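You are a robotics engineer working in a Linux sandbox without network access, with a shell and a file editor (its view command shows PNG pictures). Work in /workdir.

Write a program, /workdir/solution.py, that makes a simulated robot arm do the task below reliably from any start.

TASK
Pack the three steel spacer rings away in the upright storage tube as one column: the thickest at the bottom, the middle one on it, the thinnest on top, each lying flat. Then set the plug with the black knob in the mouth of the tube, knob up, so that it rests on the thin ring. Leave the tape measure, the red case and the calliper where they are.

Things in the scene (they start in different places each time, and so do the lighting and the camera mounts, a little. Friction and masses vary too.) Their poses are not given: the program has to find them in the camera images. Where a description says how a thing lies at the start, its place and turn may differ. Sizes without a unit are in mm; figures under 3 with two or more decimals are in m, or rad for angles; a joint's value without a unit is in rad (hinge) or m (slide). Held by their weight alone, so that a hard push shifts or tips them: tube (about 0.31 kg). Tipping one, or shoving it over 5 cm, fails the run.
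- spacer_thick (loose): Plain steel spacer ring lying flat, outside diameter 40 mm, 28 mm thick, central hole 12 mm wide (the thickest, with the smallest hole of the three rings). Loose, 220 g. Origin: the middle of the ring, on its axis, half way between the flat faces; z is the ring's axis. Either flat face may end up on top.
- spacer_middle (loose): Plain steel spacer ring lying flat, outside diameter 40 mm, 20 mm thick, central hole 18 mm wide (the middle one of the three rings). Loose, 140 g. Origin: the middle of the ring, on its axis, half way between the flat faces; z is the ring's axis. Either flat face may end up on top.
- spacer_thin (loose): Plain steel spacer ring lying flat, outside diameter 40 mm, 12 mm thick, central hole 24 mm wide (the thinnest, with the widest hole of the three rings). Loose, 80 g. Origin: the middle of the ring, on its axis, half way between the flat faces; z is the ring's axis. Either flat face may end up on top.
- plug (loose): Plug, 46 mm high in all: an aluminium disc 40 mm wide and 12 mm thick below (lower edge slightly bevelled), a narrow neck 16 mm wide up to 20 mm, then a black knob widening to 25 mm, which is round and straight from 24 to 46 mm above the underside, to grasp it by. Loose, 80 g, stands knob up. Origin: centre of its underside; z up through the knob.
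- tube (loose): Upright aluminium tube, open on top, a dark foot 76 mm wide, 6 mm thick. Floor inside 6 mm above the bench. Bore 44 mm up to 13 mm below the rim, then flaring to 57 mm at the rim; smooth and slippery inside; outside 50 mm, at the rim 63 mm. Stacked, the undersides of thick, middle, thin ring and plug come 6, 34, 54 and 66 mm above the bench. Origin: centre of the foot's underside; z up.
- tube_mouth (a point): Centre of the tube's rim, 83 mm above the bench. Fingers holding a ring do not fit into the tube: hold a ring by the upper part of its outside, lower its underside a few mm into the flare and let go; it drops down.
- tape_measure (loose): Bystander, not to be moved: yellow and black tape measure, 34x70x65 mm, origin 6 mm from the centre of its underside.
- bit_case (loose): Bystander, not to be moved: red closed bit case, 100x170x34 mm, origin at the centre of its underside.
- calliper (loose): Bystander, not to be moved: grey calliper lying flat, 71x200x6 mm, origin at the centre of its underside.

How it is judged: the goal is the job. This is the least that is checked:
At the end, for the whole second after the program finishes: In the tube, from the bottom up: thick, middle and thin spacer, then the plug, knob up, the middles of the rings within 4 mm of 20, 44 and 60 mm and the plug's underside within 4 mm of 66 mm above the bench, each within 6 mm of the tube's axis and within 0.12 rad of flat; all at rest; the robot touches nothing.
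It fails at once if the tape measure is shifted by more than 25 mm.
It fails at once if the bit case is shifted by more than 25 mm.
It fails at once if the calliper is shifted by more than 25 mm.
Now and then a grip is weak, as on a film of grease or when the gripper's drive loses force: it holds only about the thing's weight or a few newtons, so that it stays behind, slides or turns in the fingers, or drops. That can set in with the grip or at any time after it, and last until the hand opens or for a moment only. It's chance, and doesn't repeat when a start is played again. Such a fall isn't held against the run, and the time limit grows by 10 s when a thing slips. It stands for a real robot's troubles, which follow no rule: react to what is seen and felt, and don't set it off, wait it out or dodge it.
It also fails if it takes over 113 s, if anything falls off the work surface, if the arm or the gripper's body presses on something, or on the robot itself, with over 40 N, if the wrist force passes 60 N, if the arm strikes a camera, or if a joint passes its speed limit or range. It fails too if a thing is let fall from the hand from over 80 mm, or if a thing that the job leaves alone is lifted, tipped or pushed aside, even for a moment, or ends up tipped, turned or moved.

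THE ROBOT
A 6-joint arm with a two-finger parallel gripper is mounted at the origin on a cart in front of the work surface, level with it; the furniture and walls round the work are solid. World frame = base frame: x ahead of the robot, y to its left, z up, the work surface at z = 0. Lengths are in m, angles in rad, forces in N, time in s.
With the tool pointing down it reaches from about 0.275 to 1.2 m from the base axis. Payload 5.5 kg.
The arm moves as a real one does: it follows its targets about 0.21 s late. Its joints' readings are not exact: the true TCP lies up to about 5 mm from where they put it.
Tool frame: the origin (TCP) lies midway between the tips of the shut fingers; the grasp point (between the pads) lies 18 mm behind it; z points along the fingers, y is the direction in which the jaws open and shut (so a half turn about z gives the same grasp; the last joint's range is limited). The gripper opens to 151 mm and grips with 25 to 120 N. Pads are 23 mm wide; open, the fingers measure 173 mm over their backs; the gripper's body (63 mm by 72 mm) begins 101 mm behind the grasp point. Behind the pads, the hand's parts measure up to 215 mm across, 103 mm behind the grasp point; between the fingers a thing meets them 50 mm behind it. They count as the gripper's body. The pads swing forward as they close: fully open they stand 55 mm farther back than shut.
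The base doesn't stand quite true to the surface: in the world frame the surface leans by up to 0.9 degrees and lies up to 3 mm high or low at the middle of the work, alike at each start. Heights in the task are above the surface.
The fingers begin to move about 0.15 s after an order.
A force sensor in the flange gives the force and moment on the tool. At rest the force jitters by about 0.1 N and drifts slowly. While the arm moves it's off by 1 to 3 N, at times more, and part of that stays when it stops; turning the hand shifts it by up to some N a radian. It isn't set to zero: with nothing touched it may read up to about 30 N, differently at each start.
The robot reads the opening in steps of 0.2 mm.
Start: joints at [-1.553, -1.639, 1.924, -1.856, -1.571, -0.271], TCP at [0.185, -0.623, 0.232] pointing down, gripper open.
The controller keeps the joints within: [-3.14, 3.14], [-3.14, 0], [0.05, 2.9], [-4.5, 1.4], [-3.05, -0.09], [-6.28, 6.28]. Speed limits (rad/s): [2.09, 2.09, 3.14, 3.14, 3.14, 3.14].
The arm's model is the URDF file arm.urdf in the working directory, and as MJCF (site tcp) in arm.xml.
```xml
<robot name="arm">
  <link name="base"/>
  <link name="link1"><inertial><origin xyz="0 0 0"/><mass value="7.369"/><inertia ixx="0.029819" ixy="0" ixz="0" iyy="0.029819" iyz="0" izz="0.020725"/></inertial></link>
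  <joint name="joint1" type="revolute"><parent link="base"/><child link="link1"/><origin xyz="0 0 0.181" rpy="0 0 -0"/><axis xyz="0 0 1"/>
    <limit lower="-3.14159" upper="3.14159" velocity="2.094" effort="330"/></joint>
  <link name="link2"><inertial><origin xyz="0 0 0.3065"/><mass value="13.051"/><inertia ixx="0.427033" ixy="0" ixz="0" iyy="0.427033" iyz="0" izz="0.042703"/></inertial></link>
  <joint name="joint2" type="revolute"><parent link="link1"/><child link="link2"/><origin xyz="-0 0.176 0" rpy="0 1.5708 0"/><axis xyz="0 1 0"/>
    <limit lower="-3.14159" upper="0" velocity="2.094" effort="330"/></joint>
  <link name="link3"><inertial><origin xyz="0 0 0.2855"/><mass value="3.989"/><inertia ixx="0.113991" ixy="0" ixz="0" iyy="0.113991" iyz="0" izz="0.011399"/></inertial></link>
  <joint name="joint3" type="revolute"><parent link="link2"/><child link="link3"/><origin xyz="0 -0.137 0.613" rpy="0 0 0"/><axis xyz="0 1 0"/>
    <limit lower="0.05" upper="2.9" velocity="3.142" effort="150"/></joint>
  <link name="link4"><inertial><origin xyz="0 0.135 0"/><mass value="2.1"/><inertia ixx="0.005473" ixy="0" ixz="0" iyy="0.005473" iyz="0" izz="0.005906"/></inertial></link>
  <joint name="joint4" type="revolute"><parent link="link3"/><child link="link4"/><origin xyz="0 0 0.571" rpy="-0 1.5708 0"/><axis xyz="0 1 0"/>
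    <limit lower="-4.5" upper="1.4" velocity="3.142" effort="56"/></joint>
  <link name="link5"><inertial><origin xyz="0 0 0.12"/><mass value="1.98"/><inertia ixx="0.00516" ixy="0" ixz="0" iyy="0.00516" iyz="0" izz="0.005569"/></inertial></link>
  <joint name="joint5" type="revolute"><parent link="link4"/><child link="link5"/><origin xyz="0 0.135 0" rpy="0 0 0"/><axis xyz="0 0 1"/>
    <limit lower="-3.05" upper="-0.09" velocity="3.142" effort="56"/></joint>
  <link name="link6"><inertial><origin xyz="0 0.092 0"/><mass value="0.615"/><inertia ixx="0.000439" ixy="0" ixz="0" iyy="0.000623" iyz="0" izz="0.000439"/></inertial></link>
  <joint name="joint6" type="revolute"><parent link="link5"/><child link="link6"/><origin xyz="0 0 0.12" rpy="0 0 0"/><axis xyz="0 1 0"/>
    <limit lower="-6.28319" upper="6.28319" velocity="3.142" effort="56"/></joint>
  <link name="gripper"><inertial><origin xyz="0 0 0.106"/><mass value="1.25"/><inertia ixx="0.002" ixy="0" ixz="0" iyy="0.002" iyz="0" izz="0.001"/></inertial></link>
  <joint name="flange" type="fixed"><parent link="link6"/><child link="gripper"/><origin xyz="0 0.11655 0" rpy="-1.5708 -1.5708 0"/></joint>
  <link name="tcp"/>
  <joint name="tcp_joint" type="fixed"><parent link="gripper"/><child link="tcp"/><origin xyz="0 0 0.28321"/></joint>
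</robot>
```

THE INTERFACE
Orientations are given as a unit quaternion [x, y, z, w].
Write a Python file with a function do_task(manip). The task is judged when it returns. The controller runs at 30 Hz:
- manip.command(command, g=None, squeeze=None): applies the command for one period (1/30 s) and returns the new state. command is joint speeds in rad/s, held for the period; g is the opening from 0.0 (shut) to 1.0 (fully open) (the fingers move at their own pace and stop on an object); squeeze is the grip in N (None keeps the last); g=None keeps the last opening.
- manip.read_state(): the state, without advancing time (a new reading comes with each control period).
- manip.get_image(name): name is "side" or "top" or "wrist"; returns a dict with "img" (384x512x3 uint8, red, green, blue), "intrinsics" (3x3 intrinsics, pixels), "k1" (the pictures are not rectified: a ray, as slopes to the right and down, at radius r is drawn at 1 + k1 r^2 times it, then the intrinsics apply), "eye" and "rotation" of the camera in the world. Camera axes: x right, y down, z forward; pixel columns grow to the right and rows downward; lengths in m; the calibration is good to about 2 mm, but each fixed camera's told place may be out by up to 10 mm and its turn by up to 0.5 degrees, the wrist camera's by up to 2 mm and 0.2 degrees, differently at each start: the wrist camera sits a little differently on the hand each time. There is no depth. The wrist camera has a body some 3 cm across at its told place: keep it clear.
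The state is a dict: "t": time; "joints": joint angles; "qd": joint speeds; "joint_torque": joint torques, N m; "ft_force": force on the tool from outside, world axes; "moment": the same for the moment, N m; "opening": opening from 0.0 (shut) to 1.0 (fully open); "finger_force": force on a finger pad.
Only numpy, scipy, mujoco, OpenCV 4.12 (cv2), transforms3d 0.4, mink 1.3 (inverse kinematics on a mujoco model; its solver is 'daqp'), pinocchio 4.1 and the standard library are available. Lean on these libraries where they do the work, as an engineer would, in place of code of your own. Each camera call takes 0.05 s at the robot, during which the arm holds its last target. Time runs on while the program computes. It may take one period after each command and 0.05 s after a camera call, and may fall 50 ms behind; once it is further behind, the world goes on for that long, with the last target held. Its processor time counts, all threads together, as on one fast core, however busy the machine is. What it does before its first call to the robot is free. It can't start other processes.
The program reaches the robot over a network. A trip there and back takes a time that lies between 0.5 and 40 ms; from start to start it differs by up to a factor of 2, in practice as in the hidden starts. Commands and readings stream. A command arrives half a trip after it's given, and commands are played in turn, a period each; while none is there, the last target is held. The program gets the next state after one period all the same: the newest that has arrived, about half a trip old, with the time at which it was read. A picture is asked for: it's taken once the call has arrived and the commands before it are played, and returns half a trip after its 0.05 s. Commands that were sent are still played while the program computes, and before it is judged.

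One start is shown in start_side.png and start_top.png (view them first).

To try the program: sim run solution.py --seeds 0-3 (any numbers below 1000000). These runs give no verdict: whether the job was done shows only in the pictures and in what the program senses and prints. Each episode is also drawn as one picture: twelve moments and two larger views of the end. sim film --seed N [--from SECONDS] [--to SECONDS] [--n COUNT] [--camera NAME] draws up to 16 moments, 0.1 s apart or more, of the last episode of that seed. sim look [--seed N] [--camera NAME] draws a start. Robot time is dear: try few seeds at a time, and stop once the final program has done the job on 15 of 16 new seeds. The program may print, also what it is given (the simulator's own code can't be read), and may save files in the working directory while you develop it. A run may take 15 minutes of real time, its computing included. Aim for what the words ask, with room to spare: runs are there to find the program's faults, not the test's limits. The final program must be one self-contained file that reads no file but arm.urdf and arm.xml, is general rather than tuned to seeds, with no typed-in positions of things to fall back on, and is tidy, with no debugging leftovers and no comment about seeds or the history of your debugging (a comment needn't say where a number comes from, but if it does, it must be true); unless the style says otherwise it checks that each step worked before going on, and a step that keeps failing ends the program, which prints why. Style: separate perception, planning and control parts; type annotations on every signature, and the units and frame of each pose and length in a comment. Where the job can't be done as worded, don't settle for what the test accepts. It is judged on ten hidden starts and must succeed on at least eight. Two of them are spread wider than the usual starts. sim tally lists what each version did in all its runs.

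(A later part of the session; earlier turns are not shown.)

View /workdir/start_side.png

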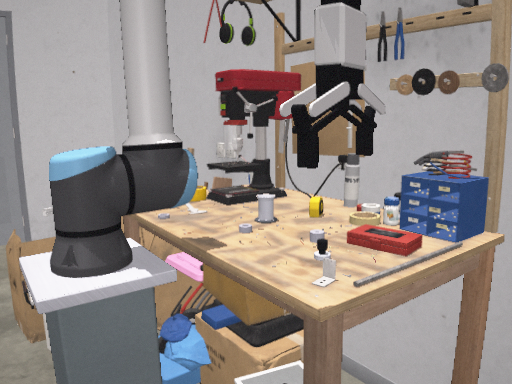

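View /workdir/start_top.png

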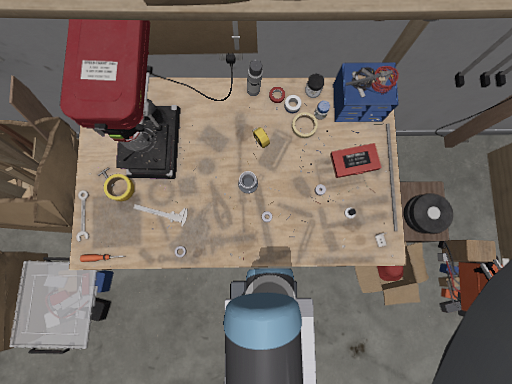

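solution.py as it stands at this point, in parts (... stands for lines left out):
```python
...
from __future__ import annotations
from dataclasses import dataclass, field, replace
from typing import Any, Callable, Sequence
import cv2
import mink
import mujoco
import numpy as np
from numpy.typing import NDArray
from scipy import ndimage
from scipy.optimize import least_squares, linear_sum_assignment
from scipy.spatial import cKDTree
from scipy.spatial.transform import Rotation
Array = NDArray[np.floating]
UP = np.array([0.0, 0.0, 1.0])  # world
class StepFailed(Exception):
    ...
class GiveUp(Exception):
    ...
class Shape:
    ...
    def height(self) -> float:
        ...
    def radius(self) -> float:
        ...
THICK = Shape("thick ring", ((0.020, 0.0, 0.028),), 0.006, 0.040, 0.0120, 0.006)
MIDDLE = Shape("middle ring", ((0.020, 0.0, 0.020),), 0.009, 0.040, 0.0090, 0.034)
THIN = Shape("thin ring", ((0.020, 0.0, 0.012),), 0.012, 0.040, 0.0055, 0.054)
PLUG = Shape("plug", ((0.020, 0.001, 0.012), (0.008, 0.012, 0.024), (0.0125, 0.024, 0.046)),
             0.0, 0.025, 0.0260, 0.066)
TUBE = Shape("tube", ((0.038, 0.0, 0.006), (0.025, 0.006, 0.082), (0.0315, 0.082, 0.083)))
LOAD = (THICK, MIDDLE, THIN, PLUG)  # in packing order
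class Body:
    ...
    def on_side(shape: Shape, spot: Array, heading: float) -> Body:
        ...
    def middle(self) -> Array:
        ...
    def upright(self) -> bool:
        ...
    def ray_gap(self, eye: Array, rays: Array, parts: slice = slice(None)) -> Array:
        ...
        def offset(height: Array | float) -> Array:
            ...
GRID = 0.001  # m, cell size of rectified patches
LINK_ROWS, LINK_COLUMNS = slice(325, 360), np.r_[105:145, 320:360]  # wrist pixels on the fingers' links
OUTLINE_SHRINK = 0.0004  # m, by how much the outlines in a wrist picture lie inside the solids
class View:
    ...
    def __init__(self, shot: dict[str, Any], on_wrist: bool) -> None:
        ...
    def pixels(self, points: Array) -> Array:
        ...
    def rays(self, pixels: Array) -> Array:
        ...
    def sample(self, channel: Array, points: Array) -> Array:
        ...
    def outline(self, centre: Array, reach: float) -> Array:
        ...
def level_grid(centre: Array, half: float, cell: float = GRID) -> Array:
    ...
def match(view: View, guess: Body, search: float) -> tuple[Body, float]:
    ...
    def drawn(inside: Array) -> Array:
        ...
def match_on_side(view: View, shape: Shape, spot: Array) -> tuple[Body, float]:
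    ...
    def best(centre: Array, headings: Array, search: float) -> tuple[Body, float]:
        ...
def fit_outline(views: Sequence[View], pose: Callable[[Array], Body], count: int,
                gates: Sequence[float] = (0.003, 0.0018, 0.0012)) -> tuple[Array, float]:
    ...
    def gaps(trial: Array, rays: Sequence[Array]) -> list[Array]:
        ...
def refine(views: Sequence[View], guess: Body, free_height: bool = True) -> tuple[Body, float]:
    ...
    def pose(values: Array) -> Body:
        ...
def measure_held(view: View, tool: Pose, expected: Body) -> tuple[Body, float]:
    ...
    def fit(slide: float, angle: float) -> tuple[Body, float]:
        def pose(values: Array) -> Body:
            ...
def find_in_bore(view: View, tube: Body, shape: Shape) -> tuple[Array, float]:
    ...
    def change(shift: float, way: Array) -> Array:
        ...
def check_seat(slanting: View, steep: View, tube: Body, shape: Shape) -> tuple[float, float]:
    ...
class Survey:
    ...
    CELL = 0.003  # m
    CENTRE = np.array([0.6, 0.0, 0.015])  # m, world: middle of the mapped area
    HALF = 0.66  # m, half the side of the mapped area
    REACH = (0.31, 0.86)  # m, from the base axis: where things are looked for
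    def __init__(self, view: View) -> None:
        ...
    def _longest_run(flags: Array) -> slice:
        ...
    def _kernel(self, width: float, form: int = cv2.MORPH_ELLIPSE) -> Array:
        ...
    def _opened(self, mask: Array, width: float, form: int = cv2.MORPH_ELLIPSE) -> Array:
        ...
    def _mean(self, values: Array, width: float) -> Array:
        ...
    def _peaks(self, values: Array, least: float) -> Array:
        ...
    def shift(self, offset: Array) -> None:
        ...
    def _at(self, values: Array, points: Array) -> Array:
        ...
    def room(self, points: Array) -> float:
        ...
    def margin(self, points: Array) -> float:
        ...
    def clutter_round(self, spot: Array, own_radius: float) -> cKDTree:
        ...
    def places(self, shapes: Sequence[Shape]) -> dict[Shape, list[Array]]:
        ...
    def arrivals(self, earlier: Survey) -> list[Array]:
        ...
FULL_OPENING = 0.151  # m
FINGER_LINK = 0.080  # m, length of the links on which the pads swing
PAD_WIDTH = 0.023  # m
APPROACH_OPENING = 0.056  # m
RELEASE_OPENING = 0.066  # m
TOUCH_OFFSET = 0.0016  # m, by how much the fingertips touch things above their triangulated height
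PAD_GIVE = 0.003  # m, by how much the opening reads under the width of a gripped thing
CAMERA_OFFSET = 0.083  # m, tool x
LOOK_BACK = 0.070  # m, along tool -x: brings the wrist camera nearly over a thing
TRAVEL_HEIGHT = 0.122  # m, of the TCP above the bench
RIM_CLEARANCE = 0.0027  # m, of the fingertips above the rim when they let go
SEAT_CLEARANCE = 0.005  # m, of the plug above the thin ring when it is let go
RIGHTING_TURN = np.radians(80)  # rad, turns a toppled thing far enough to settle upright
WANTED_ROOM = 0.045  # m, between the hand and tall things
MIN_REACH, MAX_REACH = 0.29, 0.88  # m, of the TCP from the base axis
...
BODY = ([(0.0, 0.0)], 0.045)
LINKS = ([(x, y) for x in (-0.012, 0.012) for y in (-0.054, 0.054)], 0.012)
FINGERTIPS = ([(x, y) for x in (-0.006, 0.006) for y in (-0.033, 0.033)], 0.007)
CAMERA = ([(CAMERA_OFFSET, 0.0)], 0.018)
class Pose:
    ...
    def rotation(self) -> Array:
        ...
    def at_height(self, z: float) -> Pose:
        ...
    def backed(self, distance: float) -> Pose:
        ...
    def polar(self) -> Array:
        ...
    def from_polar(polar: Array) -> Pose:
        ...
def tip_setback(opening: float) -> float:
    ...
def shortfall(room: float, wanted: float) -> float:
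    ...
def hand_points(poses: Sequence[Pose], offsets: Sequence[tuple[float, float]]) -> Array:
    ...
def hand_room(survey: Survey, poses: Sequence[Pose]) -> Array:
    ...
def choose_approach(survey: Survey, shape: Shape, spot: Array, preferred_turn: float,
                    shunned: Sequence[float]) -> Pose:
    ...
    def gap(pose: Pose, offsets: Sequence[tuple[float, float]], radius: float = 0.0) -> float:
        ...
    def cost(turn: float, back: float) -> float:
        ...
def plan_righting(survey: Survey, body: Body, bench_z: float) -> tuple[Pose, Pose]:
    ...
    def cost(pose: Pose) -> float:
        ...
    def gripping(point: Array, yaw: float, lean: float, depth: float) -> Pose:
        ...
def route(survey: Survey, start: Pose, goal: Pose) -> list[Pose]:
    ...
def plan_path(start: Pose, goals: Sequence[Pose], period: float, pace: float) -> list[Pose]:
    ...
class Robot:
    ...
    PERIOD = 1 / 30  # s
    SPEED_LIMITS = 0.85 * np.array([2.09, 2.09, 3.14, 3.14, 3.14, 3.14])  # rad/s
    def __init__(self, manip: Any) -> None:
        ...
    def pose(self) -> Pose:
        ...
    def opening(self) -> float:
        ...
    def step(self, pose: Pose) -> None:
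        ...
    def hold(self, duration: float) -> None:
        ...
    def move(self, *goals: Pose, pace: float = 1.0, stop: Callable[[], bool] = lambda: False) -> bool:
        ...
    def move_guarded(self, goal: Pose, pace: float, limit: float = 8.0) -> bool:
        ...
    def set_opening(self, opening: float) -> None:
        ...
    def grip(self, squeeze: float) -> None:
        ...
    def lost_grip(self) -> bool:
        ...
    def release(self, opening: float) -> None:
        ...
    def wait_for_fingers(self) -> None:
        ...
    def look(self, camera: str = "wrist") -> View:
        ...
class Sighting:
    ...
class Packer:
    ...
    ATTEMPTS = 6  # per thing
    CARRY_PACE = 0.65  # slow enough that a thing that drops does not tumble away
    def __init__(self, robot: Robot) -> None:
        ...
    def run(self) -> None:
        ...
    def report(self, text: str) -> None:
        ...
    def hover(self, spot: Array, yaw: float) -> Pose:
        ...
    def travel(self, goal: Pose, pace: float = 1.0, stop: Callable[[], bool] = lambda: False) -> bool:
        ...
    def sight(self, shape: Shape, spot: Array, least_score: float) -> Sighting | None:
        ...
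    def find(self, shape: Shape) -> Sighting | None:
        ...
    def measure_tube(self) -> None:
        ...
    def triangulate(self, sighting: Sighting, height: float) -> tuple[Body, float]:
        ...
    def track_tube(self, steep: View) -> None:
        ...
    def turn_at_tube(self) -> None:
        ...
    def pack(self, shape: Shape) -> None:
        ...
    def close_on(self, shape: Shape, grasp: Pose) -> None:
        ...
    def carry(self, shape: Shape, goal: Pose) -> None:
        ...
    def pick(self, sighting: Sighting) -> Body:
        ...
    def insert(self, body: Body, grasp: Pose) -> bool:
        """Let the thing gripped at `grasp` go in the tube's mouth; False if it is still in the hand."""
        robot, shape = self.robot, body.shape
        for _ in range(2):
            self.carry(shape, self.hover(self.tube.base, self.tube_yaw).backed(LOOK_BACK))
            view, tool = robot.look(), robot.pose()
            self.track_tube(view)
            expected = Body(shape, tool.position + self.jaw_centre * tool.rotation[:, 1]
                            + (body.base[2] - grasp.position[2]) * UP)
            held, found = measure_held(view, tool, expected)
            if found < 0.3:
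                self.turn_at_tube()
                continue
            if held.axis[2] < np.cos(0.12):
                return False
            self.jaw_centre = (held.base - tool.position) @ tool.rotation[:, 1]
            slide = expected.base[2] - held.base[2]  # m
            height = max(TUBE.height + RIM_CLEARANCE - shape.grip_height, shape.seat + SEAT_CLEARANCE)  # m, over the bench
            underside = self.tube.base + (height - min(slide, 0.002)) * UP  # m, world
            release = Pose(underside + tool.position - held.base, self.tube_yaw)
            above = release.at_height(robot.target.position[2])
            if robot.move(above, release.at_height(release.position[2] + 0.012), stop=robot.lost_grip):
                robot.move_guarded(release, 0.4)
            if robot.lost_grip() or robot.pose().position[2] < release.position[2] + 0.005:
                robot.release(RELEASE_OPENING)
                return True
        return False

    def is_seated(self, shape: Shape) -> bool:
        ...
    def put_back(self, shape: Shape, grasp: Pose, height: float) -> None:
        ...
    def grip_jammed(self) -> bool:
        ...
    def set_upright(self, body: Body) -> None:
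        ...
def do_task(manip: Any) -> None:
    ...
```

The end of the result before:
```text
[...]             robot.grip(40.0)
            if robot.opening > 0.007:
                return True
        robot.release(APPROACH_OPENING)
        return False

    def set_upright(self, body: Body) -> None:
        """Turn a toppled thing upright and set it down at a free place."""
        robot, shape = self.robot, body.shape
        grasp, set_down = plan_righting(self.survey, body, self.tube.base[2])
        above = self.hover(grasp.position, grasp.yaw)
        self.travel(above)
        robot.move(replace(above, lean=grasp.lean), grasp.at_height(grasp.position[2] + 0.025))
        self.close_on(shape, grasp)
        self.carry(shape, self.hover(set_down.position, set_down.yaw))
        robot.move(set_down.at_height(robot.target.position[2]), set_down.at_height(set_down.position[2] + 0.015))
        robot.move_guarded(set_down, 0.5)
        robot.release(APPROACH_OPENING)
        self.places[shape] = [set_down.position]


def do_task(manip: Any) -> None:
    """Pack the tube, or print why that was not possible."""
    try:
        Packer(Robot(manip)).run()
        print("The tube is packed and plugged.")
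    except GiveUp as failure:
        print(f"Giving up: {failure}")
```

```bash
cd /workdir && python - <<'E'
s=open('solution.py').read()
old="""            height = max(TUBE.height + RIM_CLEARANCE - shape.grip_height, shape.seat + SEAT_CLEARANCE)  # m, over the bench
"""
new="""            # m, of its underside over the bench: the fingers clear the rim, and the thing its seat
            height = max(TUBE.height + RIM_CLEARANCE - shape.grip_height, shape.seat + SEAT_CLEARANCE)
"""
assert old in s
open('solution.py','w').write(s.replace(old,new))
E
awk 'length>120' solution.py; md5sum solution.py; sim run solution.py --seeds 1000-1003
```

```text
81f77fb6a84ca828e7f8b78cbeb6017d  solution.py
seed 1000: ran (56.19 s, 0.75 s of it while the program computed)
  peaks (forces smoothed over 0.04 s; joint_speed as a share of its limit): {'wrist_N': 12.21, 'joint_speed': 0.61}
  printed:
    [ 18.0 s] thick ring: seated (-1.1 mm in height, 94% of its edge seen)
    [ 30.0 s] middle ring: seated (-2.2 mm in height, 69% of its edge seen)
    [ 42.3 s] thin ring: seated (-3.1 mm in height, 53% of its edge seen)
    [ 54.8 s] plug: seated (-3.5 mm in height, 59% of its edge seen)
    The tube is packed and plugged.
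seed 1001: ran (60.19 s, 0.69 s of it while the program computed)
  peaks (forces smoothed over 0.04 s; joint_speed as a share of its limit): {'wrist_N': 12.45, 'joint_speed': 0.53}
  printed:
    [ 16.6 s] thick ring: seated (-1.3 mm in height, 97% of its edge seen)
    [ 28.3 s] middle ring: seated (-1.2 mm in height, 66% of its edge seen)
    [ 34.1 s] thin ring: it slipped out of the fingers
    [ 46.3 s] thin ring: seated (+1.2 mm in height, 49% of its edge seen)
    [ 58.8 s] plug: seated (-2.0 mm in height, 73% of its edge seen)
    The tube is packed and plugged.
seed 1002: ran (62.04 s, 0.61 s of it while the program computed)
  peaks (forces smoothed over 0.04 s; joint_speed as a share of its limit): {'wrist_N': 12.52, 'joint_speed': 0.46}
  printed:
    [ 16.6 s] thick ring: seated (-1.2 mm in height, 95% of its edge seen)
    [ 29.7 s] middle ring: seated (+1.4 mm in height, 74% of its edge seen)
    [ 41.1 s] thin ring: seated (+0.1 mm in height, 82% of its edge seen)
    [ 47.5 s] plug: it slipped out of the fingers
    [ 60.6 s] plug: seated (-1.9 mm in height, 61% of its edge seen)
    The tube is packed and plugged.
seed 1003: ran (54.96 s, 0.78 s of it while the program computed)
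  peaks (forces smoothed over 0.04 s; joint_speed as a share of its limit): {'wrist_N': 12.99, 'joint_speed': 0.51}
  printed:
    [ 18.2 s] thick ring: seated (-0.9 mm in height, 92% of its edge seen)
    [ 29.6 s] middle ring: seated (-0.8 mm in height, 59% of its edge seen)
    [ 42.2 s] thin ring: seated (-2.2 mm in height, 49% of its edge seen)
    [ 53.6 s] plug: seated (-1.6 mm in height, 74% of its edge seen)
    The tube is packed and plugged.
seed 1000 drawn, picture: /workdir/pics/film_30_1000.png
seed 1001 drawn, picture: /workdir/pics/film_30_1001.png
seed 1002 drawn, picture: /workdir/pics/film_30_1002.png
seed 1003 drawn, picture: /workdir/pics/film_30_1003.png
4 run
```

View /workdir/pics/film_30_1000.png

View /workdir/pics/film_30_1001.png

View /workdir/pics/film_30_1002.png

View /workdir/pics/film_30_1003.png

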